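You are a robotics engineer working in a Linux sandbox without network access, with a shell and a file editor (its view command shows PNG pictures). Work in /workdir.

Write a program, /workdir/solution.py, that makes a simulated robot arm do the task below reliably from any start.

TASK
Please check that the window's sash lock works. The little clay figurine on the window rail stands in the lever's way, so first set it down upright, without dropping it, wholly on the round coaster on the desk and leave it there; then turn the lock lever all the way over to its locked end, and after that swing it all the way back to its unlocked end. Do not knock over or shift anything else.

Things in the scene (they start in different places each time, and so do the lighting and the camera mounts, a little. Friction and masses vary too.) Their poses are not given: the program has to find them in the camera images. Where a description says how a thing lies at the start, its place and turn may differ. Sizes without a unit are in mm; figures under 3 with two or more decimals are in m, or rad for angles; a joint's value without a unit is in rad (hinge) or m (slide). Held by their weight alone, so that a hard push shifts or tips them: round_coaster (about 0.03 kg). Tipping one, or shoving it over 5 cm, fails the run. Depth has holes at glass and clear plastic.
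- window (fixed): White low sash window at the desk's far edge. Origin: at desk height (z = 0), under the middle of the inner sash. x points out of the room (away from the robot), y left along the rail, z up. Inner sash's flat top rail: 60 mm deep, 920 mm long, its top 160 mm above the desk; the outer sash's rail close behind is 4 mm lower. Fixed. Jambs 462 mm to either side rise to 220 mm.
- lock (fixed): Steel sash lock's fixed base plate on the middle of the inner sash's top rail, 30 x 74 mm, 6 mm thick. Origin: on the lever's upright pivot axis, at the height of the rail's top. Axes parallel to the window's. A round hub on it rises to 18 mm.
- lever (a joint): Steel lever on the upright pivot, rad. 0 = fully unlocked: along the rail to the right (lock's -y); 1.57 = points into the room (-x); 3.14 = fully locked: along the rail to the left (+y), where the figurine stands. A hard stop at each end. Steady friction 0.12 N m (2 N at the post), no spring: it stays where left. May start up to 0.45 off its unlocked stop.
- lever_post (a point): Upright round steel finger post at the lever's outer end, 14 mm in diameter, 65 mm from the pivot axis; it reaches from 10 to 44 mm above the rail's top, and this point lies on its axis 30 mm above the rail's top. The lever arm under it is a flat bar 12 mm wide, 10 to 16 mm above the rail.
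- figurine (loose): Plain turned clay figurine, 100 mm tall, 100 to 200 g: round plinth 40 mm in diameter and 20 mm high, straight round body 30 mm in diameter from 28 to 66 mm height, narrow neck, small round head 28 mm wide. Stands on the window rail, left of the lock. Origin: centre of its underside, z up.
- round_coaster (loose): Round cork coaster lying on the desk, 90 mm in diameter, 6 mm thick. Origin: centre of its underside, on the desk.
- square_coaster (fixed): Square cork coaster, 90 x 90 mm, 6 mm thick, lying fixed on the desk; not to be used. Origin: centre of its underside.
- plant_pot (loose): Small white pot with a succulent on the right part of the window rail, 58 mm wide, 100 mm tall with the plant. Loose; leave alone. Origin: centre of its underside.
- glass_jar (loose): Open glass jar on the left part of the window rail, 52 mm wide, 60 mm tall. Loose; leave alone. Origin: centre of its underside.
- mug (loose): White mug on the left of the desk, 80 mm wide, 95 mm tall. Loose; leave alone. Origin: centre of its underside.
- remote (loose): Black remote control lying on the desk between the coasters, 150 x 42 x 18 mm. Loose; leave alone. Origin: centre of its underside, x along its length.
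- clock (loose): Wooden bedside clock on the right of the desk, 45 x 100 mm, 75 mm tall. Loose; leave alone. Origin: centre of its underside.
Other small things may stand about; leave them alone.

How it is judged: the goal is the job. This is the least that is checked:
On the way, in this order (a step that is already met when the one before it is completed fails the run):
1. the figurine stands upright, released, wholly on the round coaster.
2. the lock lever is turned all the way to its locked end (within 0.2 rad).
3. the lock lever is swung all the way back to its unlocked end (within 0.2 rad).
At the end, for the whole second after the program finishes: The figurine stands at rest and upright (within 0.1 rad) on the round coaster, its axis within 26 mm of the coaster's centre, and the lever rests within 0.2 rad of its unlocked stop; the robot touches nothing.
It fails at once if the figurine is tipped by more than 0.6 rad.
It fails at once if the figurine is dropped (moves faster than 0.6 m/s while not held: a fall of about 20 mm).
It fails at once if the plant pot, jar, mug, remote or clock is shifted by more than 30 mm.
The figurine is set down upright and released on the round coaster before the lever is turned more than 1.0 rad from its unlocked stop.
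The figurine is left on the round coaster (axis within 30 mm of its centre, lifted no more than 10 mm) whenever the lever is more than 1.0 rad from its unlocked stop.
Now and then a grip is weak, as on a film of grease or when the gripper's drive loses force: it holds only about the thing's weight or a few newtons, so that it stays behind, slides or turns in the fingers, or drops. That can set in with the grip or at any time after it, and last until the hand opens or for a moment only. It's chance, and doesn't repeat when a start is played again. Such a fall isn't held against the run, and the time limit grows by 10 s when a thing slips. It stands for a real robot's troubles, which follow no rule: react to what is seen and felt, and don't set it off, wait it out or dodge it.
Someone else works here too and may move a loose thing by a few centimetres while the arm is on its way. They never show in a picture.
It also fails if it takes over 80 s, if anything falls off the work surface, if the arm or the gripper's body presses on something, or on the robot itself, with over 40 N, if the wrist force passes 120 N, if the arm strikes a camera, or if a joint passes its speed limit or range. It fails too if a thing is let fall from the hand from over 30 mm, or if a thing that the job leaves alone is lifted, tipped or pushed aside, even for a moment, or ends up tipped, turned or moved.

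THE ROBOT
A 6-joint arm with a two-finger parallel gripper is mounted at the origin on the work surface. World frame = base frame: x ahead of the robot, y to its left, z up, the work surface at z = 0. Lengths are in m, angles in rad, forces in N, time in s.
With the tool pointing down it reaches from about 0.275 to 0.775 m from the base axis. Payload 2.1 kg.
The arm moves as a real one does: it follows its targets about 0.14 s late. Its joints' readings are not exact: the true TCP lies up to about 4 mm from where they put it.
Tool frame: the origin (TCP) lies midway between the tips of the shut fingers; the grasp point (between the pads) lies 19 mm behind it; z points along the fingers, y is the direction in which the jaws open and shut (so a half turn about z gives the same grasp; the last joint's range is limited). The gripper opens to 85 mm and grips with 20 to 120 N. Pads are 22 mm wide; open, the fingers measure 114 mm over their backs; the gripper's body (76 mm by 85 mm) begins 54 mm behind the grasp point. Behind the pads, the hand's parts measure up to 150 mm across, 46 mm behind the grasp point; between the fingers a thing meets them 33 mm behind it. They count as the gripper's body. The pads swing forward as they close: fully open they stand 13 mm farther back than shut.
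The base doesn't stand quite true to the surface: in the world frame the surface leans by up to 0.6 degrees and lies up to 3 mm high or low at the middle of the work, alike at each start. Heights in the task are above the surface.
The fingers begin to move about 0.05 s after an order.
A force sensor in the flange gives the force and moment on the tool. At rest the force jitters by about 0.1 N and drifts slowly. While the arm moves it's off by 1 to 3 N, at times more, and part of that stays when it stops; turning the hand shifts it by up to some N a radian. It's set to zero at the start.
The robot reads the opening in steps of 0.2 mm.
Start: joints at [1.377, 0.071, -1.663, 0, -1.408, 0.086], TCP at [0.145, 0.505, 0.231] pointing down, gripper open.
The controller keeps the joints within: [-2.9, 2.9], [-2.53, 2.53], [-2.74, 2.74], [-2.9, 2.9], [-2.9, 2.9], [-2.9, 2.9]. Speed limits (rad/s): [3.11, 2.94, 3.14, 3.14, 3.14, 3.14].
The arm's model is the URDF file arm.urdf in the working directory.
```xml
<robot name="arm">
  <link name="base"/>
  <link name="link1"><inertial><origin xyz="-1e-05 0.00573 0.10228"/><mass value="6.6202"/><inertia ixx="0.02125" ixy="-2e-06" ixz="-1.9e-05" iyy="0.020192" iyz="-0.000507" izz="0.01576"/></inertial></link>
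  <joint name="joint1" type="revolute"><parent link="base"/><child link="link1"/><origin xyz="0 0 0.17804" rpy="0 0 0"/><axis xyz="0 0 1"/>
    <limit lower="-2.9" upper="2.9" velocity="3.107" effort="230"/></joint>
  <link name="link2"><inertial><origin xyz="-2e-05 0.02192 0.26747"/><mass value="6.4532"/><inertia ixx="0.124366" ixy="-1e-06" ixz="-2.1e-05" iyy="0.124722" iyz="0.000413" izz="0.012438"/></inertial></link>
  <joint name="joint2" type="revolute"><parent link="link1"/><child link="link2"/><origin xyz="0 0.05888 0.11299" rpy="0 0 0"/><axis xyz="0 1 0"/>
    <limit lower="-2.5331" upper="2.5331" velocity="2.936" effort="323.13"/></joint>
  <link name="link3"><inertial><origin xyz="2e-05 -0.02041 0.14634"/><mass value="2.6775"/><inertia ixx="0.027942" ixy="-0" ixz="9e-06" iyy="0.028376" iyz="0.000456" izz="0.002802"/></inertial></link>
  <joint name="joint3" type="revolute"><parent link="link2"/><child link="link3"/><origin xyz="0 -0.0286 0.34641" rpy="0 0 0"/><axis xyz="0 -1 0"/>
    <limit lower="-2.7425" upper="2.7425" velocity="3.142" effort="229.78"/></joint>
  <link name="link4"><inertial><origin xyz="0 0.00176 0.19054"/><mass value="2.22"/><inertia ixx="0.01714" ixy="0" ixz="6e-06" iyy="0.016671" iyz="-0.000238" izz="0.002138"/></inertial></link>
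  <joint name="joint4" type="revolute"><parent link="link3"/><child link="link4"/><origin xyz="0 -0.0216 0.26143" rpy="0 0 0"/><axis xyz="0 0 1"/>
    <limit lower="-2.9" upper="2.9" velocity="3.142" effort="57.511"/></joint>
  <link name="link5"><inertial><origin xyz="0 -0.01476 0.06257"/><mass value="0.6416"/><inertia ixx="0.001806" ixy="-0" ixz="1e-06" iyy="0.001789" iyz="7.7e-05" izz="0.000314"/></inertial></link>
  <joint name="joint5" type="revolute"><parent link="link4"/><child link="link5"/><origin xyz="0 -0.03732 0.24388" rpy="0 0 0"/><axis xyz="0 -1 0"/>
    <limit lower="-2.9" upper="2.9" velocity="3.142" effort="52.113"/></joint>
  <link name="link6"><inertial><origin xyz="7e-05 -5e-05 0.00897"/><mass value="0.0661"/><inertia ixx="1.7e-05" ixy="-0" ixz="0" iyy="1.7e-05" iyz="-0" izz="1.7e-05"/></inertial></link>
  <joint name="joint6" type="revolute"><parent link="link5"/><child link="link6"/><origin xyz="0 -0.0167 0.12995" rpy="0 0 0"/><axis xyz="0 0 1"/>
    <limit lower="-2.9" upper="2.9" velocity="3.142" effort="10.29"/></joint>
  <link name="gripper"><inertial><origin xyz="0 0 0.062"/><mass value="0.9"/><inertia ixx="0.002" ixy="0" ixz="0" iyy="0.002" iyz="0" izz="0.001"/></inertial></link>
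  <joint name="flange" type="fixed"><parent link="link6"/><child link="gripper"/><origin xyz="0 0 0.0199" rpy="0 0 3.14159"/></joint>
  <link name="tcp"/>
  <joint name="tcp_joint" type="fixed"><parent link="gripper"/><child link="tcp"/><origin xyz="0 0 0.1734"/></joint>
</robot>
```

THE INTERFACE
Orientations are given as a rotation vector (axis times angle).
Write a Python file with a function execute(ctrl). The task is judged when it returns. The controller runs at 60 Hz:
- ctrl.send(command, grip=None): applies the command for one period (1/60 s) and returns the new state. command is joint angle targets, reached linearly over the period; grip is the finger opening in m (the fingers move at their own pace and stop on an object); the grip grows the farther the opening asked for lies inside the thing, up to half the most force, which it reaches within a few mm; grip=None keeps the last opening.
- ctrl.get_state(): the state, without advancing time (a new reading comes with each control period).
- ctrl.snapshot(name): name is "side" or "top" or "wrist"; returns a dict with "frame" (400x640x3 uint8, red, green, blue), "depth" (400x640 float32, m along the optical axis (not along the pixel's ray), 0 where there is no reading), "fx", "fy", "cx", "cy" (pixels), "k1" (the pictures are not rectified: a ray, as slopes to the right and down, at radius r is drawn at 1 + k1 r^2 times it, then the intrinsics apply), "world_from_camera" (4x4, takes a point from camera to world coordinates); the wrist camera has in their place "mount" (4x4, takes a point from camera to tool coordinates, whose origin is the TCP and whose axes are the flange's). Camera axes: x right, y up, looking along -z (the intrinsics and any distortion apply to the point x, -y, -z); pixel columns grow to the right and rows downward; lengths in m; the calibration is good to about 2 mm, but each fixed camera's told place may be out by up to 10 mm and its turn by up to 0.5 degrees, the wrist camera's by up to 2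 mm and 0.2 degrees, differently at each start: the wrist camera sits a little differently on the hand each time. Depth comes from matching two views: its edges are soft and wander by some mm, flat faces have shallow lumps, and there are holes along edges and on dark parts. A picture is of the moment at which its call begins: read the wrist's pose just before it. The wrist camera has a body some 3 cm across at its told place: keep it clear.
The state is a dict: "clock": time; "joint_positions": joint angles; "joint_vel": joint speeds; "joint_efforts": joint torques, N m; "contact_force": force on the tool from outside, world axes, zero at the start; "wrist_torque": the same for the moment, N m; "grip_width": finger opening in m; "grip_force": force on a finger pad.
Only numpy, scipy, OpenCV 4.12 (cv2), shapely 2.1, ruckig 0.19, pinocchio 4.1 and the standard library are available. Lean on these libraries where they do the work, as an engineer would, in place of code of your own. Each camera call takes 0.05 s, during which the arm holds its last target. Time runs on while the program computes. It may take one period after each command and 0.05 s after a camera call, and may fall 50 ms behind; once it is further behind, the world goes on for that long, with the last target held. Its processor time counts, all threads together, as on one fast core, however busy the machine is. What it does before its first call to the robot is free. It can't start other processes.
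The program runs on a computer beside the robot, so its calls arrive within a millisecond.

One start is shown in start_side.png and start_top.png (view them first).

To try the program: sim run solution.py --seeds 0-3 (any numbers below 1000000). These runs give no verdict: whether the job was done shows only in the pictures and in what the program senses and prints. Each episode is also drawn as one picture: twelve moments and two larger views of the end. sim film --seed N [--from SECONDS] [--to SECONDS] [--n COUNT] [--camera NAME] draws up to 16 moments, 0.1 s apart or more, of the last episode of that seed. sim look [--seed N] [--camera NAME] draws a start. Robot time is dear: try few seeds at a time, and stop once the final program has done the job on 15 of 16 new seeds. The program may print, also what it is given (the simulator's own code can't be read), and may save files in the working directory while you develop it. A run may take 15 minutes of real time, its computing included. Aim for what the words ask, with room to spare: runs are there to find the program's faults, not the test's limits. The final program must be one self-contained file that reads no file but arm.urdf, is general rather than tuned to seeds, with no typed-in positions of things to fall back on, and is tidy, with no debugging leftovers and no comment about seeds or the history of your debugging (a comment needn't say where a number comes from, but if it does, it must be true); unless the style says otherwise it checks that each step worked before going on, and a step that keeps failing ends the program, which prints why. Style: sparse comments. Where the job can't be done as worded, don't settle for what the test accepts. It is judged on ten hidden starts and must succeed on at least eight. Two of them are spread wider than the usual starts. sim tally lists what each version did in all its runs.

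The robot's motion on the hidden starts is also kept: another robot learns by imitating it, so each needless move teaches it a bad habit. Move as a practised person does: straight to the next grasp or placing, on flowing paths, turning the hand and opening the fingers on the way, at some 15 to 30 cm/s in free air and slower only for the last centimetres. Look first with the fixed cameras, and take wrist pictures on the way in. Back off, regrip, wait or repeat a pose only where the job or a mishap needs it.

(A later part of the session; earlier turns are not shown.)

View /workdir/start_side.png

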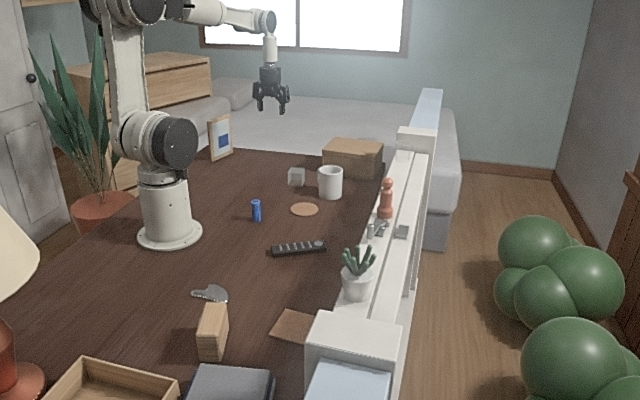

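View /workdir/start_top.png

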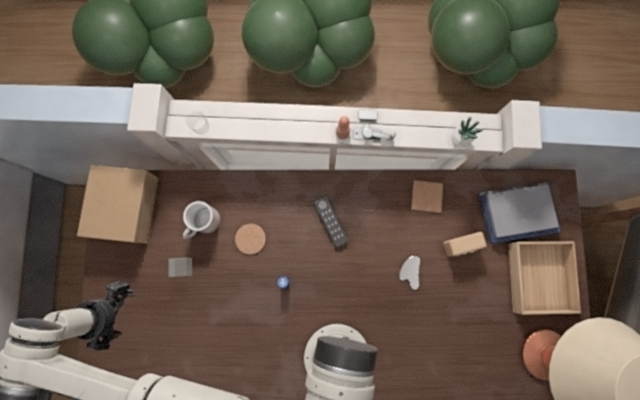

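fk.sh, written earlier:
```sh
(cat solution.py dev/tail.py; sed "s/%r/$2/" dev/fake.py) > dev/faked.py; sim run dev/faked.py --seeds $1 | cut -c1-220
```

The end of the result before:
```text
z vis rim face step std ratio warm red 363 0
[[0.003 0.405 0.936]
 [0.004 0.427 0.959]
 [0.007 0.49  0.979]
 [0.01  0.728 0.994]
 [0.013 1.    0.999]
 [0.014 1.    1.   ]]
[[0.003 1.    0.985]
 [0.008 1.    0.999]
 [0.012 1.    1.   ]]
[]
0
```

```bash
cd /workdir; sed -i 's/1.0<st\[.clock.\]-s.t0<1.14/False/' dev/fake2.py; cat solution.py dev/tail.py dev/fake2.py > dev/faked2.py; sim run dev/faked2.py --seeds 25 | cut -c1-200;  sh dev/fk.sh 29-30 "(1.2,1.27,0.0305)"
```

```bash
cd /workdir; grep -v "# DEBUG" solution.py
```

```text
seed 25: ran (20.55 s)
  peaks (forces smoothed over 0.04 s; joint_speed as a share of its limit): {'wrist_N': 14.35, 'joint_speed': 0.62}
  printed:
       touch -0.0002378640922766095 0.7 [-0.5722 -0.1723  8.4226]
       placed [-0.0009  0.0008  0.    ] [ 0.0004 -0.004   1.    ]
       swing 3.2713372117562307 True 2.8243724165739263
       swing 3.1368515755388167 True 3.152228424063034
       swing 0.01729735387082343 True 0.0817751850623516
       end Lock(pivot=array([ 0.5941, -0.1395,  0.1638]), angle=0.01843535834592558)
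    The figurine stands on the coaster; the lock was locked and unlocked again.
    data/r_8da9.pkl gaps [] min held width 0.027251
seed 25 drawn, picture: /workdir/pics/film_55_25.png
1 run
seed 29: ran (16.35 s)
  peaks (forces smoothed over 0.04 s; joint_speed as a share of its limit): {'wrist_N': 12.64, 'joint_speed': 0.62}
  printed:
       touch 0.0001570592039532282 0.7 [-0.8475  0.3697  4.8444]
       placed [ 0.0009 -0.001   0.0004] [-0.0026  0.0036  1.    ]
       swing 3.1657956298409102 True 3.148469998370062
       swing 0.00016293063223660198 True 0.008024042809095189
       end Lock(pivot=array([ 0.5884, -0.1355,  0.1635]), angle=0.02410587931750463)
    The figurine stands on the coaster; the lock was locked and unlocked again.
    data/r_e81e.pkl gaps [] min held width 0.027251
seed 30: ran (17.78 s)
  peaks (forces smoothed over 0.04 s; joint_speed as a share of its limit): {'wrist_N': 12.27, 'joint_speed': 0.62}
  printed:
       touch -0.00012948676704928547 0.7 [-1.0767  0.8972  6.1723]
       placed [0.0003 0.     0.0001] [-0.0014  0.0036  1.    ]
       swing 3.1604206541861846 True 3.1559428470683706
       swing -0.01646807085590396 True -0.008637298347474509
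       end Lock(pivot=array([0.5982, 0.0855, 0.1639]), angle=0.004398258655831988)
    The figurine stands on the coaster; the lock was locked and unlocked again.
    data/r_3c60.pkl gaps [] min held width 0.02748
seed 29 drawn, picture: /workdir/pics/film_57_29.png
seed 30 drawn, picture: /workdir/pics/film_57_30.png
2 run
```

```text
"""Moves the figurine from the window rail to the round coaster, then locks and unlocks the sash."""
from collections import namedtuple
from functools import cached_property

import cv2
import numpy as np
import pinocchio as pin
import ruckig
from scipy import ndimage, optimize, stats

cv2.setNumThreads(1)

DT = 1 / 60
CAMERA_TIME = 0.05
UP = np.array([0.0, 0.0, 1.0])

RAIL_HEIGHT, RAIL_DEPTH, GLASS_HEIGHT = 0.160, 0.060, 0.060
HUB_HEIGHT, POST_HEIGHT, LEVER_LENGTH = 0.018, 0.044, 0.065
COASTER_RADIUS, COASTER_HEIGHT = 0.045, 0.006
FIGURINE_HEIGHT, BODY_WIDTH, PLINTH_RADIUS = 0.100, 0.030, 0.020
HEAD_HEIGHT, HEAD_RADIUS = 0.086, 0.014

GRASP_HEIGHT = 0.052  # fingertips above the figurine's underside
HEAD_INSET = 0.008  # fingertips beyond the head's centre when a fallen figurine is raised
POST_GRASP_HEIGHT = 0.023  # fingertips above the rail, clear of the lever's bar
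OPEN_FOR_FIGURINE, OPEN_FOR_HEAD, OPEN_TO_RELEASE = 0.066, 0.044, 0.052
PIVOT_GRIP = 4.0  # pad force that holds the head but lets it turn
OPEN_FOR_POST, AROUND_POST = 0.034, 0.0155
FIRM_GRIP, EMPTY_WIDTH = 35.0, 0.020
TOUCH_GAP, TOUCH_SPEED = 0.0025, 0.011
LEVER_TOLERANCE = 0.12
ATTEMPTS = 6

Lock = namedtuple("Lock", "pivot angle")


class Figurine(namedtuple("Figurine", "base axis")):
    def at(self, height):
        return self.base + self.axis * height

    @property
    def tilt(self):
        return np.arccos(np.clip(self.axis[2], -1, 1))


class StepFailed(Exception):
    pass


def wrap(angle):
    return (angle + np.pi) % (2 * np.pi) - np.pi


def heading(angle):
    return np.array([np.cos(angle), np.sin(angle), 0.0])


def flat_distance(a, b):
    return float(np.hypot(a[0] - b[0], a[1] - b[1]))


def disc(radius):
    return cv2.getStructuringElement(cv2.MORPH_ELLIPSE, (2 * radius + 1, 2 * radius + 1))


def grow(mask, radius):
    return cv2.dilate(mask.astype(np.uint8), disc(radius)) > 0


# ---------------------------------------------------------------- perception

class View:
    """A colour and depth picture with the world point of each pixel."""
    _rays = {}

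    def __init__(self, shot, tool=None):
        self.tool = tool
        self.pose = shot["world_from_camera"] if tool is None else tool @ shot["mount"]
        self.lens = tuple(float(shot[k]) for k in ("fx", "fy", "cx", "cy", "k1"))
        self.frame, self.depth = shot["frame"], shot["depth"]
        self.valid = self.depth > 0
        if self.lens not in self._rays:
            self._rays[self.lens] = self._undistort()
        self.rays = self._rays[self.lens]
        self.points = cv2.transform(self.rays * self.depth[..., None], self.pose[:3])

    @cached_property
    def clay(self):
        """Pixels of the figurine's colour."""
        hsv = cv2.cvtColor(self.frame, cv2.COLOR_RGB2HSV)
        red = cv2.inRange(hsv, (0, 60, 45), (11, 255, 255)) | cv2.inRange(hsv, (176, 60, 45), (180, 255, 255))
        return (red > 0) & self.valid

    def shift(self, rise):
        self.pose = self.pose.copy()
        self.pose[2, 3] += rise
        self.points[..., 2] += rise

    def _undistort(self):
        fx, fy, cx, cy, k1 = self.lens
        rows, cols = np.indices(self.depth.shape, np.float32)
        x, y = (cols - cx) / fx, (rows - cy) / fy
        r2, scale = x * x + y * y, 1.0
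        for _ in range(5):
            scale = 1 / (1 + k1 * r2 * scale ** 2)
        return np.dstack([x * scale, -y * scale, -np.ones_like(x)])

    def plan(self, centre, half, step):
        """Resamples the picture on the level plane through centre: xy, colour and height seen."""
        fx, fy, cx, cy, k1 = self.lens
        offsets = [np.arange(-h, h + step / 2, step) for h in np.broadcast_to(half, 2)]
        grid = np.stack(np.meshgrid(*offsets, [0.0], indexing="ij"), -1)[:, :, 0] + centre
        local = cv2.transform(grid.astype(np.float32), np.linalg.inv(self.pose)[:3])
        ahead = np.maximum(-local[..., 2], 1e-3)
        x, y = local[..., 0] / ahead, -local[..., 1] / ahead
        scale = 1 + k1 * np.minimum(x * x + y * y, 3)
        cols, rows = fx * x * scale + cx, fy * y * scale + cy
        colour = cv2.remap(self.frame, cols, rows, cv2.INTER_LINEAR)
        heights = cv2.medianBlur(np.where(self.valid, self.points[..., 2], np.float32(-9)), 3)
        heights = cv2.remap(heights, cols, rows, cv2.INTER_NEAREST, borderValue=-9)
        return grid[..., :2], colour, np.where(heights > -9, heights, np.nan)


class Rail:
    """The inner sash's top rail: its turn, and the place of its front edge."""

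    def __init__(self, view):
        points = view.points[::2, ::2][view.valid[::2, ::2]]
        level = (abs(points[:, 2] - RAIL_HEIGHT) < 0.03) & (points[:, 0] > 0.3)
        points = points[level & (abs(points[:, 1]) < 0.3)]
        if len(points) < 500:
            raise StepFailed("the window rail is not in sight")
        self.seen_height = float(np.median(points[:, 2]))
        points = points[abs(points[:, 2] - self.seen_height) < 0.01]
        front, edges, _ = stats.binned_statistic(points[:, 1], points[:, 0], "min", bins=30)
        seen = np.isfinite(front)
        slope, self.offset = stats.theilslopes(front[seen], (edges[1:] + edges[:-1])[seen] / 2)[:2]
        self.yaw = -np.arctan(slope)

    def behind_edge(self, points):
        return (points[..., :2] - [self.offset, 0]) @ heading(self.yaw)[:2]

    def lever_direction(self, angle):
        return self.yaw - np.pi / 2 - angle

    def lever_angle(self, offset):
        """The angle of a lever that points along the offset from its pivot."""
        return np.pi / 2 - wrap(np.arctan2(offset[..., 1], offset[..., 0]) - self.yaw - np.pi)


def outline_distance_map(step=0.0005, margin=0.04):
    """Returns the signed distance to the figurine's outline as a function of radius and height."""
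    h, r = np.meshgrid(np.arange(-margin, FIGURINE_HEIGHT + margin, step),
                       np.arange(0, 2 * margin, step), indexing="ij")
    trunk = np.interp(h, [0, 0.020, 0.028, 0.066, 0.073, 0.086],
                      [0.020, 0.020, 0.015, 0.015, 0.008, 0.008], left=-1, right=-1)
    inside = (r <= trunk) | (np.hypot(r, h - HEAD_HEIGHT) <= HEAD_RADIUS)
    table = step * (ndimage.distance_transform_edt(~inside) - ndimage.distance_transform_edt(inside))
    return lambda radius, height: ndimage.map_coordinates(
        table, [(height + margin) / step, radius / step], order=1, mode="nearest")


OUTLINE_DISTANCE = outline_distance_map()


def clay_blob(view, rail, desk_too):
    """The points of the largest clay-coloured thing on the rail (or desk), and its support's height."""
    x, y, z = np.moveaxis(view.points, 2, 0)
    behind = rail.behind_edge(view.points)
    place = (abs(behind - RAIL_DEPTH / 2) < 1.5 * RAIL_DEPTH) & (abs(z - RAIL_HEIGHT - 0.07) < 0.055)
    if desk_too:
        place |= (behind < 0) & (x > 0.15) & (abs(y) < 0.5) & (abs(z - 0.07) < 0.05)
    vivid = view.frame[..., 0].astype(np.int16) - view.frame[..., 1] > 25
    _, labels = cv2.connectedComponents((view.clay & vivid & place).astype(np.uint8))
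    areas = np.bincount(labels.ravel(), minlength=2)
    points = view.points[labels == 1 + areas[1:].argmax()]
    return points, RAIL_HEIGHT if np.any(points[:, 2] > RAIL_HEIGHT) else 0.0


def spot_figurine(view, rail, desk_too=False):
    """Rough place of the figurine from a fixed camera, or None."""
    points, support = clay_blob(view, rail, desk_too)
    return Figurine(np.r_[np.median(points[:, :2], axis=0), support], UP) if len(points) >= 20 else None


def fit_figurine(points, guess):
    """Fits the turned outline to surface points; returns the figurine and the share that fits."""
    points = points[::len(points) // 350 + 1].astype(float)
    across = np.linalg.svd(guess.axis[None])[2][1:]
    middle = guess.at(FIGURINE_HEIGHT / 2)

    def posed(x):
        axis = guess.axis + 20 * x[3:] @ across
        axis /= np.linalg.norm(axis)
        return Figurine(middle + x[:3] - axis * FIGURINE_HEIGHT / 2, axis)

    def misfit(x):
        base, axis = posed(x / 1000)
        height = (points - base) @ axis
        radius = np.linalg.norm(points - base - np.outer(height, axis), axis=1)
        return 1000 * OUTLINE_DISTANCE(radius, height)

    x = np.zeros(5)
    for scale in (3.0, 0.8):
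        fit = optimize.least_squares(misfit, x, loss="cauchy", f_scale=scale, max_nfev=12, xtol=1e-2)
        x = fit.x
    return posed(x / 1000), float(np.mean(abs(fit.fun) < 2))


def find_figurine(view, guess, reach=0.07):
    """The figurine near the guessed pose in a wrist picture, or None."""
    lean = np.hypot(*guess.axis[:2])
    middle = guess.at(0.045)
    offset = view.points - np.float32([*middle[:2], guess.base[2] - lean * PLINTH_RADIUS])
    mask = view.clay & (offset[..., 2] > 0.012) & (offset[..., 2] < 0.13)
    mask &= offset[..., 0] ** 2 + offset[..., 1] ** 2 < (reach + PLINTH_RADIUS + 0.04 * lean) ** 2
    mask &= cv2.morphologyEx(view.depth, cv2.MORPH_GRADIENT, disc(1)) < 0.012
    points = view.points[~grow(~mask, 1)]
    if len(points) < 120:
        return None
    shift = np.r_[np.median(points[:, :2], axis=0) - middle[:2], 0]
    figurine, share = fit_figurine(points, Figurine(guess.base + shift, guess.axis))
    return figurine if share > 0.7 else None


def search_figurine(view, rail):
    """The figurine anywhere in a wrist picture, standing or lying, or None."""
    points, support = clay_blob(view, rail, True)
    if len(points) < 200:
        return None
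    centre = np.median(points, axis=0).astype(float)
    along = np.r_[np.linalg.svd(points[:, :2] - centre[:2], full_matrices=False)[2][0], 0]
    guesses = [Figurine(np.r_[centre[:2], support], UP)]
    guesses += [Figurine(centre - 0.012 * UP - 0.045 * axis, axis) for axis in (along, -along)]
    figurine, share = max((fit_figurine(points, guess) for guess in guesses), key=lambda fit: fit[1])
    return figurine if share > 0.7 else None


def find_coaster(view, centre, half):
    """Centre of the round coaster's top: a flat cork disc whose visible rim fits its radius."""
    step = 0.002
    for _ in range(2):
        xy, colour, heights = view.plan(centre, half, step)
        desk = heights[abs(heights - centre[2]) < 0.025]
        if len(desk) < 500:
            return None
        level = np.median(desk) + COASTER_HEIGHT
        if abs(level - centre[2]) < 0.004:
            break
        centre = np.r_[centre[:2], level]
    flat = ~grow(~(abs(heights - level) < 0.018), 2)
    warmth = cv2.GaussianBlur(colour[..., 0].astype(np.float32) - colour[..., 2], (0, 0), 1)
    slope = np.stack(np.gradient(np.log(np.maximum(warmth, 20))))
    slope *= flat / np.maximum(np.hypot(*slope), 0.05)

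    size = int(COASTER_RADIUS / step) + 3
    offsets = np.mgrid[-size:size + 1, -size:size + 1] * step
    radius = np.hypot(*offsets)
    ring = np.maximum(0, 1 - abs(radius - COASTER_RADIUS) / step)
    ring /= ring.sum()
    face = (radius < COASTER_RADIUS - 0.005) * 1.0

    def spread(image, kernel):
        return cv2.filter2D(image.astype(np.float32), -1, kernel, borderType=cv2.BORDER_CONSTANT)

    visible = spread(flat, ring)
    rim = -sum(spread(slope[i], ring * offsets[i] / COASTER_RADIUS) for i in (0, 1))
    corky = flat & (warmth > 0.2 * colour[..., 0]) & (colour[..., 1] > colour[..., 2])
    face_seen = spread(flat, face / face.sum())
    cork = spread(corky, face / face.sum()) > 0.85 * face_seen
    score = np.where((rim > 0.93 * visible) & (visible > 0.4) & (face_seen > 0.2) & cork, rim, 0)
    if not score.any():
        return None
    weights = np.maximum(rim - 0.9 * score.max(), 0)
    weights *= np.linalg.norm(xy - xy.reshape(-1, 2)[score.argmax()], axis=2) < 0.006
    middle = np.tensordot(weights, xy, 2) / weights.sum()
    beyond = np.where(flat, np.linalg.norm(xy - middle, axis=2) - COASTER_RADIUS, np.inf)
    top, around = heights[beyond < -0.004], heights[abs(beyond - 0.01) < 0.005]
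    if not len(around) or abs(np.median(top) - np.median(around) - COASTER_HEIGHT) > 0.0045:
        return None
    return np.r_[middle, np.median(top)]


def spot_coaster(view, rail):
    """The round coaster anywhere between the robot's base and the window, or None."""
    depth = rail.offset - 0.15
    return find_coaster(view, np.array([rail.offset - depth / 2, 0, COASTER_HEIGHT]), (depth / 2, 0.55))


def find_lever(view, pivot, rail):
    """The lever's angle from the direction of its flat bar, or None."""
    xy, _, heights = view.plan(pivot + UP * 0.016, 0.055, 0.001)
    offset = xy - pivot[:2]
    radius = np.linalg.norm(offset, axis=2)
    bar = (abs(heights - pivot[2] - 0.0165) < 0.0035) & (radius > 0.029) & (radius < 0.052)
    if bar.sum() < 60:
        return None
    angles = rail.lever_angle(offset[bar])
    near = abs(angles[::4, None] - angles) < 0.25
    angles = angles[near[near.sum(1).argmax()]]
    return float(np.median(angles)) if len(angles) >= 60 else None


def find_lock(view, near, half, rail):
    """Pivot (on the rail's top) and lever angle from a wrist picture, or None."""
    step = 0.001
    xy, colour, heights = view.plan(near + UP * HUB_HEIGHT, half, step)
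    top = heights[abs(heights - near[2]) < 0.015]
    if len(top) < 2000:
        return None
    rise = heights - np.percentile(top, 60)
    steel = colour[..., 0].astype(int) - colour[..., 2] < 35
    raised = ((abs(rise - HUB_HEIGHT) < 0.005) & steel).astype(np.uint8)
    raised = np.pad(cv2.morphologyEx(raised, cv2.MORPH_CLOSE, disc(1))[1:-1, 1:-1], 1)
    depth = cv2.distanceTransform(raised, cv2.DIST_L2, cv2.DIST_MASK_PRECISE) * step
    if not 0.010 < depth.max() < 0.017:
        return None
    hub = xy[depth > depth.max() - 0.0015].mean(0)
    hub_top = np.nanmedian(heights[np.linalg.norm(xy - hub, axis=2) < 0.008])
    # The hub's near wall is seen too, so its outline is centred a little below its top.
    sight = np.r_[hub, near[2] + HUB_HEIGHT] - view.pose[:3, 3]
    hub = (view.pose[:3, 3] + sight * (hub_top - 0.0025 - view.pose[2, 3]) / sight[2])[:2]
    pivot = np.r_[hub, hub_top - HUB_HEIGHT]
    angle = find_lever(view, pivot, rail)
    if angle is None:
        return None
    post = pivot + LEVER_LENGTH * heading(rail.lever_direction(angle)) + UP * POST_HEIGHT
    xy, _, heights = view.plan(post - UP * 0.002, 0.016, step)
    post_top = xy[abs(heights - post[2]) < 0.006]
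    if len(post_top) > 100:
        offset = post_top.mean(0) - hub
        if abs(np.linalg.norm(offset) - LEVER_LENGTH) > 0.004:
            return None
        angle = rail.lever_angle(offset)
    return Lock(pivot, angle)


class Terrain:
    """Height map of the scene, and the heights at which the hand clears it."""
    CELL, CORNER, SHAPE = 0.008, np.array([-0.1, -0.8]), (125, 200)
    MARGIN = 0.012
    # Discs that cover the hand: x and y in the tool frame, and their height above the fingertips.
    DISC_RADIUS = 0.020
    HAND = np.array([[0, 0, 0], [0, 0.024, 0], [0, -0.024, 0], [0, 0.045, 0.038], [0, -0.045, 0.038],
                     [0.022, 0.026, 0.07], [0.022, -0.026, 0.07], [-0.022, 0.026, 0.07],
< truncated lines 346-631 >
...> floor - 0.002))

    def step(self, may_cross=True):
        arm = self.arm
        if arm.clock > self.began + 12:
            raise StepFailed("the hand does not get to its goal")
        if not self.crossing and may_cross:
            level = arm.level_path(self.goal)
            if self._clear(level, arm.vertical) or not arm.vertical.remaining:
                arm.level, self.crossing = level, True
        if self.crossing and not self.descending:
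            vertical = self._descent()
            if self._clear(arm.level, vertical) or not arm.level.remaining:
                arm.vertical, self.descending = vertical, True
        arm.step()

    @property
    def distance(self):
        return flat_distance(self.arm.tip, self.goal)

    @property
    def height(self):
        return self.arm.tip[2] - self.goal[2]

    @property
    def arrived(self):
        settled = self.descending and self.arm.level.remaining < 0.05
        return settled and self.distance < 0.003 and abs(self.height - self.hover) < 0.003

    @property
    def landed(self):
        """Whether the load is felt to touch, or has gone as far as a weak grip would let it unfelt."""
        if not self.descending or self.distance > 0.01 or self.height > 0.04:
            return False
        return self.arm.force_rise()[2] > 4 or self.height < -2 * TOUCH_GAP

    def glance(self, within=LOOK_RANGE):
        """A wrist picture if one is due on the way in, else None."""
        if self.distance > within or self.arm.clock < self.looked + self.LOOK_INTERVAL:
            return None
        self.looked = self.arm.clock
        return self.arm.look()


# ---------------------------------------------------------------------- task

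class Job:
    def __init__(self, ctrl):
        self.ctrl, self.arm = ctrl, Arm(ctrl)
        top = View(ctrl.snapshot("top"))
        self.rail = Rail(top)
        top.shift(RAIL_HEIGHT - self.rail.seen_height)
        self.figurine, self.coaster = spot_figurine(top, self.rail), spot_coaster(top, self.rail)
        if self.figurine is None or self.coaster is None:
            side = View(ctrl.snapshot("side"))
            self.figurine = self.figurine or spot_figurine(side, self.rail)
            self.coaster = spot_coaster(side, self.rail) if self.coaster is None else self.coaster
        if self.figurine is None or self.coaster is None:
            raise StepFailed("the fixed cameras do not show both the figurine and the round coaster")
        self.terrain = Terrain(top, self.rail, self.arm.tip, self.figurine)
        self.lock = None
        self.near_lock = self.figurine.base + LEVER_LENGTH * heading(self.rail.lever_direction(0))

    def note_figurine(self, figurine):
        if figurine:
            self.figurine = figurine
            self.terrain.mark_figurine(figurine)
        return figurine is not None

    def track_coaster(self, view):
        coaster = find_coaster(view, self.coaster, 0.13)
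        if coaster is None or flat_distance(coaster, self.coaster) > 0.09:
            return False
        self.coaster = coaster
        return True

    def track_lock(self, view):
        near, half = (self.lock.pivot, 0.04) if self.lock else (self.near_lock, (0.05, 0.1))
        lock = find_lock(view, near, half, self.rail)
        self.lock = lock or self.lock
        return lock is not None

    def approach(self, pose, observe, opening, hover):
        """Brings the empty hand to pose(), which observe(view) corrects on the way in."""
        arm = self.arm
        trip = Trip(arm, self.terrain, pose(), hover)
        while not trip.arrived:
            trip.step()
            if arm.force_rise()[2] > 15:
                arm.rise(0.04)
                return False
            if trip.distance < trip.LOOK_RANGE and not trip.hover:
                arm.grip = opening
            view = trip.glance() if trip.height > 0.012 else None
            if view and observe(view):
                trip.hover = 0.0
                trip.aim(pose())
        return not trip.hover

    def grasp_figurine(self, again):
        arm, views = self.arm, []
        wanted = arm.target()[3] if again else self.rail.yaw
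        yaw = self.terrain.roomy_yaw(self.figurine.at(GRASP_HEIGHT), wanted)

        def observe(view):
            seen = self.note_figurine(find_figurine(view, self.figurine))
            if seen:
                self.terrain.update(view)
                views.append(view)
            return seen

        if not self.approach(lambda: np.r_[self.figurine.at(GRASP_HEIGHT), yaw],
                             observe, OPEN_FOR_FIGURINE, hover=0.0 if again else 0.06):
            return False
        arm.grip = 0.0
        while views and not self.lock:
            arm.step()
            self.track_lock(views.pop())
        return abs(arm.move_fingers(0.0) - BODY_WIDTH) < 0.005 and arm.state["grip_force"] > FIRM_GRIP

    def raise_figurine(self):
        """Lifts the fallen figurine lightly by its round head, so that it swings upright in the fingers."""
        arm, terrain = self.arm, self.terrain

        def pose(yaw):
            along = np.arctan2(self.figurine.axis[1], self.figurine.axis[0])
            return np.r_[self.figurine.at(HEAD_HEIGHT) - UP * HEAD_INSET, yaw + wrap(2 * (along - yaw)) / 2]

        x, y, z, along = pose(0.0)
        azimuth = np.arctan2(y, x)
        yaws = azimuth + wrap(along - azimuth + np.array([0, np.pi]))
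        room = np.where(abs(yaws - azimuth) < 2.75, terrain.room([x, y, z + 0.016], yaws), -1)
        if room.max() < 0.004:
            raise StepFailed("the figurine has fallen where the hand cannot take it")
        yaw = yaws[np.argmax(room - 0.004 * abs(yaws - arm.target()[3]))]
        if not self.approach(lambda: pose(yaw), lambda view: self.note_figurine(find_figurine(view, self.figurine, 0.03)),
                             OPEN_FOR_HEAD, hover=0.0):
            return False
        if not arm.pinch(2 * HEAD_RADIUS, PIVOT_GRIP):
            return False
        start, inward = arm.target(), -self.figurine.axis * [1, 1, 0]

        def arc(angle):
            return start + HEAD_HEIGHT * np.r_[(1 - np.cos(angle)) * inward + np.sin(angle) * UP, 0]

        arm.sweep(arc, 0.0, np.pi / 2)
        for _ in range(ATTEMPTS):
            arm.wait(0.15)
            held = self.held_figurine(arm.look(), HEAD_HEIGHT - HEAD_INSET)
            if held and held.tilt < 0.15:
                self.figurine = held
                return arm.move_fingers(0.0) > EMPTY_WIDTH
        arm.sweep(arc, np.pi / 2, 0.05)
        return False

    @staticmethod
    def held_figurine(view, hang):
        figurine = find_figurine(view, Figurine(view.tool[:3, 3] - UP * hang, UP), 0.03)
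        return figurine

    def carry_figurine(self, lifted):
        """Sets the held figurine down on the coaster, or back in its place if it slips as it is lifted."""
        arm, terrain, home = self.arm, self.terrain, self.figurine.base
        start, hang = arm.target(), arm.tip[2] - home[2]
        terrain.mark_figurine(None)
        planned, returning = self.coaster, False
        yaw = terrain.roomy_yaw(planned + UP * hang, 0.7)

        def goal():
            if returning:
                return np.r_[start[:2], home[2] + hang + TOUCH_GAP, start[3]]
            return np.r_[self.coaster + UP * (hang + TOUCH_GAP), yaw]

        trip = Trip(arm, terrain, goal(), hover=0.04, hang=hang, lift=0.0 if lifted else 0.045, creep=TOUCH_SPEED)
        while not trip.landed:
            trip.step(may_cross=lifted)
            if lifted and not trip.landed and arm.force_rise()[2] > 10:
                arm.rise(0.02)
                raise StepFailed("the figurine struck something on its way")
            weak, rise = arm.state["grip_force"] < FIRM_GRIP, arm.tip[2] - start[2]
            if arm.state["grip_width"] < EMPTY_WIDTH or (weak and not lifted and rise < 0.002):
                return False
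            view = trip.glance(np.inf) if (trip.height > 0.012 if lifted else rise > 0.004) else None
            if not view:
                continue
            held = self.held_figurine(view, hang)
            if held:
                hang = view.tool[2, 3] - held.base[2] + PLINTH_RADIUS * np.sin(held.tilt)
            if not lifted:
                if held and held.base[2] < home[2] + 0.0012:
                    return False
                lifted, returning = True, weak or hang > trip.hang + 0.002
            elif not returning and trip.distance < trip.LOOK_RANGE:
                if self.track_coaster(view):
                    trip.hover = 0.0
                elif trip.hover and trip.arrived:
                    raise StepFailed("the wrist camera does not find the round coaster")
                if held:
                    terrain.update(view, hang)
                if flat_distance(self.coaster, planned) > 0.015:
                    planned = self.coaster
                    yaw = terrain.roomy_yaw(planned + UP * hang, yaw)
            trip.hang, trip.hover = hang, 0.0 if returning else trip.hover
            trip.aim(goal())
        x, y, _, yaw = arm.target()
        arm.hold(np.array([x, y, arm.tip[2], yaw]))
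        self.note_figurine(Figurine(arm.tip - UP * hang, UP))
        arm.move_fingers(OPEN_TO_RELEASE)
        return not returning

    def is_placed(self, view):
        self.track_coaster(view)
        return (self.figurine.tilt < 0.06
                and flat_distance(self.figurine.base, self.coaster) < COASTER_RADIUS - PLINTH_RADIUS - 0.006)

    def check_placing(self):
        """Looks at the released figurine as the hand starts to rise."""
        arm, released = self.arm, self.arm.tip[2]
        arm.vertical = arm.vertical_path(released + 0.1)
        while arm.tip[2] < released + 0.004:
            arm.step()
        view = arm.look()
        return self.note_figurine(find_figurine(view, self.figurine, 0.04)) and self.is_placed(view)

    def refind_figurine(self):
        """Opens the hand and looks for the figurine until it is seen at rest; returns that picture."""
        arm, last, misses = self.arm, None, 0
        arm.halt()
        arm.move_fingers(OPEN_FOR_FIGURINE)
        for _ in range(4 * ATTEMPTS):
            view = arm.look()
            figurine = search_figurine(view, self.rail)
            if figurine is None:
                misses += 1
                if misses > 4:
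                    break
                self.go_to_viewpoint()
            elif figurine.tilt < 0.03 or (last and np.linalg.norm(figurine.base - last.base) < 0.002):
                self.note_figurine(figurine)
                self.terrain.update(view)
                return view
            else:
                arm.wait(0.2)
            last = figurine
        raise StepFailed("the figurine is not found at rest")

    def go_to_viewpoint(self):
        """Hovers over the figurine if a fixed camera shows it, else rises and turns the wrist camera."""
        arm = self.arm
        spots = (spot_figurine(View(self.ctrl.snapshot(name)), self.rail, True) for name in ("top", "side"))
        spot = next(filter(None, spots), None)
        x, y, _, yaw = arm.target()
        if spot is None or flat_distance(spot.base, (x, y)) < 0.02:
            yaw -= np.copysign(1.3, yaw)
        if spot:
            x, y = spot.base[:2]
        height = max(self.terrain.floor(np.array([[x, y, yaw]]), 0.0)[0], spot.base[2] + 0.14 if spot else 0.29)
        trip = Trip(arm, self.terrain, [x, y, height, yaw], hover=0.0)
        while not trip.arrived:
            trip.step()

    def move_figurine(self):
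        for attempt in range(ATTEMPTS):
            fallen = self.figurine.tilt > 0.5
            held = self.raise_figurine() if fallen else self.grasp_figurine(again=attempt > 0)
            if held and self.carry_figurine(lifted=fallen) and self.check_placing():
                return
            print("The figurine slipped or was missed; looking for it.")
            if self.is_placed(self.refind_figurine()):
                return
        raise StepFailed("the figurine could not be stood on the round coaster")

    def post_pose(self, angle=None):
        """The hand astride the post, jaws across the lever, camera above the pivot."""
        lock = self.lock or Lock(self.near_lock, 0.0)
        direction = self.rail.lever_direction(lock.angle if angle is None else angle)
        post = lock.pivot + LEVER_LENGTH * heading(direction) + UP * POST_GRASP_HEIGHT
        return np.r_[post, direction + np.pi]

    def swing(self, end):
        """Leads the post round until the lever's hard stop is felt; tells whether it got there."""
        arm, pivot = self.arm, self.lock.pivot
        start = self.rail.lever_angle(arm.target()[:3] - pivot)
        sense = 1.0 if end > np.pi / 2 else -1.0
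        path = Path(([start], [0.0], [0.0]), [end - sense * 0.04], [1.8], [4.0], sense * 0.2)
        pad_forces = []
        while True:
            path.time += DT
            arm.send(self.post_pose(path.at()[0]))
            angle = self.rail.lever_angle(arm.tip - pivot)
            to_go = sense * (end - angle)
            pad_forces.append(arm.state["grip_force"])
            at_stop = to_go < 0.12 and pad_forces[-1] > np.median(pad_forces) + 1.5
            if at_stop or to_go < -0.15 or np.linalg.norm(arm.force_rise()) > 25:
                break
        arm.hold(self.post_pose(angle))
        seen = find_lever(arm.look(), pivot, self.rail)
        self.lock = Lock(pivot, angle if seen is None else seen)
        return at_stop if seen is None else abs(seen - end) < LEVER_TOLERANCE

    def release_post(self):
        self.arm.move_fingers(OPEN_FOR_POST)
        self.arm.rise(0.055)
        return self.track_lock(self.arm.look())

    def turn_lever(self, end, name, holding):
        """Turns the lever to an end and stays at its post."""
        for _ in range(ATTEMPTS):
            hover = 0.0 if self.lock else 0.05
            if not holding and self.approach(self.post_pose, self.track_lock, OPEN_FOR_POST, hover):
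                holding = self.arm.move_fingers(AROUND_POST) < AROUND_POST + 0.004
            if holding and self.swing(end):
                return
            holding = False
            self.release_post()
        raise StepFailed(f"the lever could not be turned to its {name} end")

    def run(self):
        self.move_figurine()
        self.turn_lever(np.pi, "locked", holding=False)
        for attempt in range(ATTEMPTS):
            self.turn_lever(0.0, "unlocked", holding=attempt == 0)
            if self.release_post() and abs(self.lock.angle) < LEVER_TOLERANCE:
                print("The figurine stands on the coaster; the lock was locked and unlocked again.")
                return
        raise StepFailed("the lever is not seen resting at its unlocked end")


def execute(ctrl):
    try:
        Job(ctrl).run()
    except StepFailed as reason:
        print(f"Stopped: {reason}.")
```

```bash
cd /workdir; cp solution.py dev/v_debug.py; python3 - <<'E'
s=''.join(l for l in open('solution.py') if '# DEBUG' not in l)
def rep(a,b):
    global s
    assert a in s,a
    s=s.replace(a,b)
a=s.index("    @staticmethod\n    def held_figurine");b=s.index("    def carry_figurine")
s=s[:a]+s[b:]
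s=s.replace("self.held_figurine(","find_held_figurine(")
rep("def search_figurine(",'''def find_held_figurine(view, hang):
    return find_figurine(view, Figurine(view.tool[:3, 3] - UP * hang, UP), 0.03)


def search_figurine(''')
rep('''        if not self.approach(lambda: pose(yaw), lambda view: self.note_figurine(find_figurine(view, self.figurine, 0.03)),
                             OPEN_FOR_HEAD, hover=0.0):
''','''        if not self.approach(lambda: pose(yaw), observe, OPEN_FOR_HEAD, hover=0.0):
''')
rep('''        x, y, z, along = pose(0.0)''','''        def observe(view):
            return self.note_figurine(find_figurine(view, self.figurine, 0.03))

        x, y, z, along = pose(0.0)''')
rep("elif not returning and trip.distance < trip.LOOK_RANGE:","elif not returning:")
rep("planned + UP * hang, 0.7)","planned + UP * hang, PLACING_YAW)")
rep("LEVER_TOLERANCE = 0.12\n","PLACING_YAW = 0.7  # part of the turn that the lever needs next\nLEVER_TOLERANCE = 0.12\n")
rep("""        self.move_figurine()
        self.turn_lever(np.pi, "locked", holding=False)
""","""        self.move_figurine()
        off_centre = flat_distance(self.figurine.base, self.coaster)
        print(f"The figurine stands on the round coaster, {1000 * off_centre:.0f} mm from its centre.")
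        self.turn_lever(np.pi, "locked", holding=False)
        print(f"The lever reached its locked end, at {self.lock.angle:.2f} rad.")
""")
rep('''print("The figurine stands on the coaster; the lock was locked and unlocked again.")''','''print(f"The lever rests at its unlocked end, at {self.lock.angle:.2f} rad.")''')
open('solution.py','w').write(s)
E
cat > dev/fuzz.py <<'E'
import sys;sys.path.insert(0,'.')
from solution import *
rng=np.random.default_rng(0);bad=0;N=0;long=0
class A(Arm):
    def __init__(s): s.hold(np.array([.145,.5,.23,1.29]))
for ep in range(6000):
    a=A();g=np.array([.5,0,.15,0])+rng.normal(size=4)*[.1,.2,.05,.7]
    for k in range(14):
        try:
            N+=1
            a.level=a.level_path(g) if rng.random()>.05 else a.level.halted()
            a.vertical=a.vertical_path(g[2],rng.choice([0,.011]))
            long+=a.level.remaining>6
        except Exception as e: bad+=1;print(str(e)[:100]) if bad<4 else 0
        dt=rng.choice([DT,.2,.2167]);a.level.time+=dt;a.vertical.time+=dt
        g=g+rng.normal(size=4)*rng.choice([0,1e-4,1e-3,.02])*[1,1,.3,rng.random()<.3]
print(bad,long,N)
E
python3 dev/fuzz.py; awk 'length>120' solution.py; python3 -m pyflakes solution.py 2>&1 | head -3; sed -n '/^class Terrain/,/def step(self, may/p' solution.py
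```

```text

[ruckig] error in step 2 in dof: 1 for t sync: 1.745021 input: 
inp.synchronization = Synchronizati

[ruckig] error in step 2 in dof: 0 for t sync: 1.615523 input: 
inp.synchronization = Synchronizati
2 1 84000
class Terrain:
    """Height map of the scene, and the heights at which the hand clears it."""
    CELL, CORNER, SHAPE = 0.008, np.array([-0.1, -0.8]), (125, 200)
    MARGIN = 0.012
    # Discs that cover the hand: x and y in the tool frame, and their height above the fingertips.
    DISC_RADIUS = 0.020
    HAND = np.array([[0, 0, 0], [0, 0.024, 0], [0, -0.024, 0], [0, 0.045, 0.038], [0, -0.045, 0.038],
                     [0.022, 0.026, 0.07], [0.022, -0.026, 0.07], [-0.022, 0.026, 0.07],
                     [-0.022, -0.026, 0.07], [0.05, -0.007, 0.12], [0.073, -0.014, 0.12]])

    def __init__(self, view, rail, hand, figurine):
        self.heights, self.figurine = np.zeros(self.SHAPE, np.float32), figurine
        robot = (view.points[..., 2] > 0.3) | (np.linalg.norm(view.points[..., :2] - hand[:2], axis=2) < 0.13)
        self._enter(view.points[view.valid & ~grow(robot & view.valid, 5) & ~self._figurine_pixels(view, 1)])
        # Glass gives no depth: a wide hole on the desk or the rail is taken for a jar.
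        self.glass = np.zeros(self.SHAPE, np.float32)
        eye, rays = view.pose[:3, 3], view.rays[~grow(view.valid, 2)] @ view.pose[:3, :3].T
        on_desk, on_rail = (eye + rays * (z + GLASS_HEIGHT / 2 - eye[2]) / rays[:, 2:] for z in (0, RAIL_HEIGHT))
        self.glass[self._cells(on_desk[rail.behind_edge(on_desk) < -0.05])] = GLASS_HEIGHT
        self.glass[self._cells(on_rail[rail.behind_edge(on_rail) > 0.01])] = RAIL_HEIGHT + GLASS_HEIGHT
        self._widen()

    def _cells(self, points):
        index = ((points[..., :2] - self.CORNER) / self.CELL).astype(int)
        return np.clip(index[..., 0], 0, self.SHAPE[0] - 1), np.clip(index[..., 1], 0, self.SHAPE[1] - 1)

    def _figurine_pixels(self, view, stride):
        offset = view.points[::stride, ::stride] - self.figurine.at(FIGURINE_HEIGHT / 2).astype(np.float32)
        near = (np.einsum("ijk,ijk->ij", offset, offset) < 0.08 ** 2) & (offset[..., 2] > -0.04)
        return grow(view.clay[::stride, ::stride] & near, 3)

    def _enter(self, points):
        points = points[points[:, 2] > -0.03]
        seen = np.full(self.SHAPE, -1, np.float32)
        np.maximum.at(seen, self._cells(points), points[:, 2])
        self.heights = np.where(seen > -1, seen, self.heights)

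    def _widen(self):
        radius = round((self.DISC_RADIUS + self.MARGIN) / self.CELL)
        heights = np.maximum(self.heights, self.glass)
        if self.figurine:
            for point in (self.figurine.at(h) for h in (0.02, 0.05, HEAD_HEIGHT)):
                row, col = self._cells(point)
                patch = heights[max(row - 1, 0):row + 2, max(col - 1, 0):col + 2]
                np.maximum(patch, point[2] + 0.02, out=patch)
        self.widened = cv2.dilate(heights, disc(radius))

    def update(self, view, hang=0.0):
        """Takes in a wrist picture, leaving out the hand and the figurine."""
        points, valid = view.points[::2, ::2], view.valid[::2, ::2]
        local = cv2.transform(points, np.linalg.inv(view.tool)[:3])
        hand = (abs(local[..., 0]) < 0.06) & (abs(local[..., 1]) < 0.09) & (local[..., 2] < 0.005)
        if hang:
            hand |= (np.hypot(local[..., 0], local[..., 1]) < 0.04) & (local[..., 2] < hang + 0.005)
        smeared = cv2.morphologyEx(view.depth[::2, ::2], cv2.MORPH_GRADIENT, disc(1)) > 0.04
        keep = valid & ~smeared & ~grow(hand & valid, 3)
        self._enter(points[keep & ~self._figurine_pixels(view, 2) if self.figurine else keep])
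        self._widen()

    def mark_figurine(self, figurine):
        self.figurine = figurine
        self._widen()

    def _discs(self, poses):
        cos, sin = np.cos(poses[:, 2:]), np.sin(poses[:, 2:])
        x, y = self.HAND[:, 0], self.HAND[:, 1]
        return poses[:, None, :2] + np.stack([cos * x + sin * y, sin * x - cos * y], -1)

    def floor(self, poses, hang):
        """Lowest safe fingertip height for each row (x, y, yaw)."""
        needed = self.widened[self._cells(self._discs(poses))] - self.HAND[:, 2]
        return np.maximum(needed.max(1), needed[:, 0] + hang) + self.MARGIN

    def room(self, tip, yaws):
        """The gap between the hand at tip and all things but the figurine, for each yaw."""
        cells = self._cells(self._discs(np.c_[np.tile(tip[:2], (len(yaws), 1)), yaws]))
        heights = np.maximum(self.heights, self.glass)
        room = np.full(len(yaws), 0.03)
        for k in range(1, len(self.HAND)):
            free = (heights < tip[2] + self.HAND[k, 2] - self.MARGIN).astype(np.uint8)
            gap = cv2.distanceTransform(free, cv2.DIST_L2, 5) * self.CELL - self.DISC_RADIUS
            room = np.minimum(room, gap[cells][:, k])
        return room

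    def roomy_yaw(self, tip, wanted):
        yaws = np.r_[wanted, np.arange(-1.6, 1.61, 0.05)]
        return yaws[np.argmax(self.room(tip, yaws) - 0.004 * abs(yaws - wanted))]


# -------------------------------------------------------------------- motion

class Path:
    """A jerk-limited trajectory and the time elapsed on it."""

    def __init__(self, state, target, speed, acceleration, end_speed=0.0, halt=False):
        count = len(target)
        request = ruckig.InputParameter(count)
        request.current_position, request.current_velocity, request.current_acceleration = state
        request.target_position, request.target_velocity = list(target), [end_speed] * count
        request.max_velocity, request.max_acceleration = list(speed), list(acceleration)
        request.max_jerk = [7 * a for a in acceleration]
        request.synchronization = ruckig.Synchronization.Phase
        if halt:
            request.control_interface = ruckig.ControlInterface.Velocity
        self.limits = speed, acceleration
        self.trajectory, self.time = ruckig.Trajectory(count), 0.0
        ruckig.Ruckig(count).calculate(request, self.trajectory)

    @classmethod
    def resting(cls, position):
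        zero, one = [0.0] * len(position), [1.0] * len(position)
        return cls((list(position), zero, zero), position, one, one)

    def halted(self):
        return Path(self.state(), self.at(), *self.limits, halt=True)

    def state(self):
        return self.trajectory.at_time(self.time)

    def at(self, ahead=0.0):
        return np.array(self.trajectory.at_time(self.time + ahead)[0])

    @property
    def remaining(self):
        return max(self.trajectory.duration - self.time, 0.0)


class Arm:
    """Moves the downward-pointing hand along a level path (x, y, yaw) and a vertical one."""
    SPEED, CLIMB_SPEED, TURN_SPEED = 0.26, 0.2, 1.3

    def __init__(self, ctrl):
        self.ctrl = ctrl
        self.model = pin.buildModelFromUrdf("arm.urdf")
        self.data = self.model.createData()
        self.tcp = self.model.getFrameId("tcp")
        self.state = ctrl.get_state()
        self.joints = np.array(self.state["joint_positions"])
        self.grip = None
        self.forces = [np.array(self.state["contact_force"])] * 40
        tool = self.tool()
        self.hold(np.r_[tool[:3, 3], np.arctan2(tool[1, 0], tool[0, 0])])

    def tool(self, joints=None):
        joints = self.state["joint_positions"] if joints is None else joints
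        pin.framesForwardKinematics(self.model, self.data, np.asarray(joints))
        return self.data.oMf[self.tcp].homogeneous.copy()

    @property
    def tip(self):
        return self.tool()[:3, 3]

    @property
    def clock(self):
        return self.state["clock"]

    def target(self, ahead=0.0):
        x, y, yaw = self.level.at(ahead)
        return np.array([x, y, self.vertical.at(ahead)[0], yaw])

    def hold(self, pose):
        self.level, self.vertical = Path.resting(pose[[0, 1, 3]]), Path.resting(pose[2:3])

    def level_path(self, goal):
        way = abs(goal[:2] - self.level.at()[:2])
        share = np.maximum(way / max(np.linalg.norm(way), 1e-6), 0.5)
        return Path(self.level.state(), goal[[0, 1, 3]], [*self.SPEED * share, self.TURN_SPEED], [0.7, 0.7, 4.0])

    def vertical_path(self, height, creep=0.0):
        return Path(self.vertical.state(), [height], [self.CLIMB_SPEED], [0.7], -creep)

    def send(self, pose):
        cos, sin = np.cos(pose[3]), np.sin(pose[3])
        rotation = np.array([[cos, sin, 0], [sin, -cos, 0], [0, 0, -1]])
        joints = self.joints
        for _ in range(3):
            tool = self.tool(joints)
            error = np.r_[pose[:3] - tool[:3, 3], pin.log3(rotation @ tool[:3, :3].T)]
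            jacobian = pin.computeFrameJacobian(self.model, self.data, joints, self.tcp, pin.LOCAL_WORLD_ALIGNED)
            joints = joints + np.linalg.solve(jacobian, error)
        if np.any(abs(joints) > self.model.upperPositionLimit - 0.03) or abs(joints - self.joints).max() > 0.15:
            raise StepFailed(f"the pose {pose.round(3)} is out of reach")
        self.joints = joints
        self.state = self.ctrl.send(joints, self.grip)
        self.forces = self.forces[1:] + [np.array(self.state["contact_force"])]

    def step(self, duration=DT):
        self.level.time += duration
        self.vertical.time += duration
        self.send(self.target())

    def look(self):
        """Wrist picture; the target skips ahead around the camera's pause to keep the arm's pace."""
        self.step(DT + CAMERA_TIME / 2)
        tool = self.tool()
        view = View(self.ctrl.snapshot("wrist"), tool)
        self.level.time += CAMERA_TIME / 2
        self.vertical.time += CAMERA_TIME / 2
        return view

    def halt(self):
        self.level, self.vertical = self.level.halted(), self.vertical.halted()

    def rise(self, height):
        self.level, self.vertical = self.level.halted(), self.vertical_path(self.tip[2] + height)
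        while self.vertical.remaining:
            self.step()

    def wait(self, duration):
        for _ in range(round(duration / DT)):
            self.step()

    def sweep(self, curve, start, end):
        """Follows curve(angle) from start to end."""
        path = Path(([start], [0.0], [0.0]), [end], [1.3], [3.0])
        while path.remaining:
            path.time += DT
            self.send(curve(path.at()[0]))
        self.hold(curve(end))

    def force_rise(self):
        """Change of the force against about half a second ago, which cancels the sensor's drift."""
        return np.mean(self.forces[-2:], axis=0) - np.median(self.forces[:25], axis=0)

    def move_fingers(self, opening):
        self.grip = opening
        widths = []
        while len(widths) < 60:
            self.step()
            widths.append(self.state["grip_width"])
            if abs(widths[-1] - opening) < 0.002 or (len(widths) > 8 and abs(widths[-1] - widths[-3]) < 3e-4):
                break
        return widths[-1]

    def pinch(self, width, force):
        """Closes slowly on a thing of about that width until the pads feel the force."""
        self.move_fingers(width)
        while self.state["grip_force"] < force and self.grip > EMPTY_WIDTH:
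            self.grip -= 5e-5
            self.step()
        return self.grip > EMPTY_WIDTH


class Trip:
    """Up, across and down to a goal (x, y, z, yaw), each part begun as early as the terrain allows.

    The hand stops short by hover until that is cleared, and with creep it goes on down at that speed.
    """
    STEEPNESS, SLACK = 7.0, 0.003
    LEAST_HEIGHT = 0.11  # kept away from the goal, as depth misses thin rims
    LOOK_RANGE, LOOK_INTERVAL = 0.15, 0.2

    def __init__(self, arm, terrain, goal, hover, hang=0.0, lift=0.0, creep=0.0):
        self.arm, self.terrain, self.hover, self.hang, self.creep = arm, terrain, hover, hang, creep
        self.start = arm.target()
        self.least_cruise, self.last_drop = self.start[2] + lift, 0.03
        self.crossing = self.descending = False
        self.began, self.looked = arm.clock, -np.inf
        self.aim(goal)

    def aim(self, goal):
        arm, self.goal = self.arm, np.array(goal)
        level, vertical = arm.level_path(self.goal), self._descent()
        if self.descending and self._clear(level, vertical, leeway=0.002):
            arm.level, arm.vertical = level, vertical
            return
        if self.descending:
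            self.start, self.least_cruise, self.last_drop = arm.target(0.2), 0.0, 0.0
            self.descending = False
        poses = np.array([level.at(t) for t in np.linspace(0, level.remaining, 40)])
        cruise = max(self._floor(poses).max() + 0.003, self.goal[2] + self.hover, self.least_cruise)
        arm.vertical = arm.vertical_path(cruise)
        if self.crossing:
            self.crossing = self._clear(level, arm.vertical, leeway=0.002)
            arm.level = level if self.crossing else arm.level.halted()

    def _descent(self):
        return self.arm.vertical_path(self.goal[2] + self.hover, 0.0 if self.hover else self.creep)

    def _floor(self, poses, leeway=0.0):
        """The terrain's floor, opened by a steep funnel at either end."""
        far = np.linalg.norm(poses[:, :2] - self.goal[:2], axis=1) > 0.06
        least = np.where(far, self.LEAST_HEIGHT + self.hang, self.goal[2] + self.last_drop)
        floor = np.maximum(self.terrain.floor(poses, self.hang), least) - 2 * leeway
        for end in (self.start, self.goal):
            away = np.linalg.norm(poses[:, :2] - end[:2], axis=1) + 0.02 * abs(poses[:, 2] - end[3])
            floor = np.minimum(floor, end[2] + self.STEEPNESS * np.maximum(away - self.SLACK - leeway, 0))
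        return floor

    def _clear(self, level, vertical, leeway=0.0):
        times = np.linspace(0, level.remaining, 30)
        heights = np.array([vertical.at(t)[0] for t in times])
        floor = self._floor(np.array([level.at(t) for t in times]), leeway)
        return bool(np.all(np.maximum(heights, min(self.start[2], self.goal[2])) > floor - 0.002))

    def step(self, may_cross=True):
```

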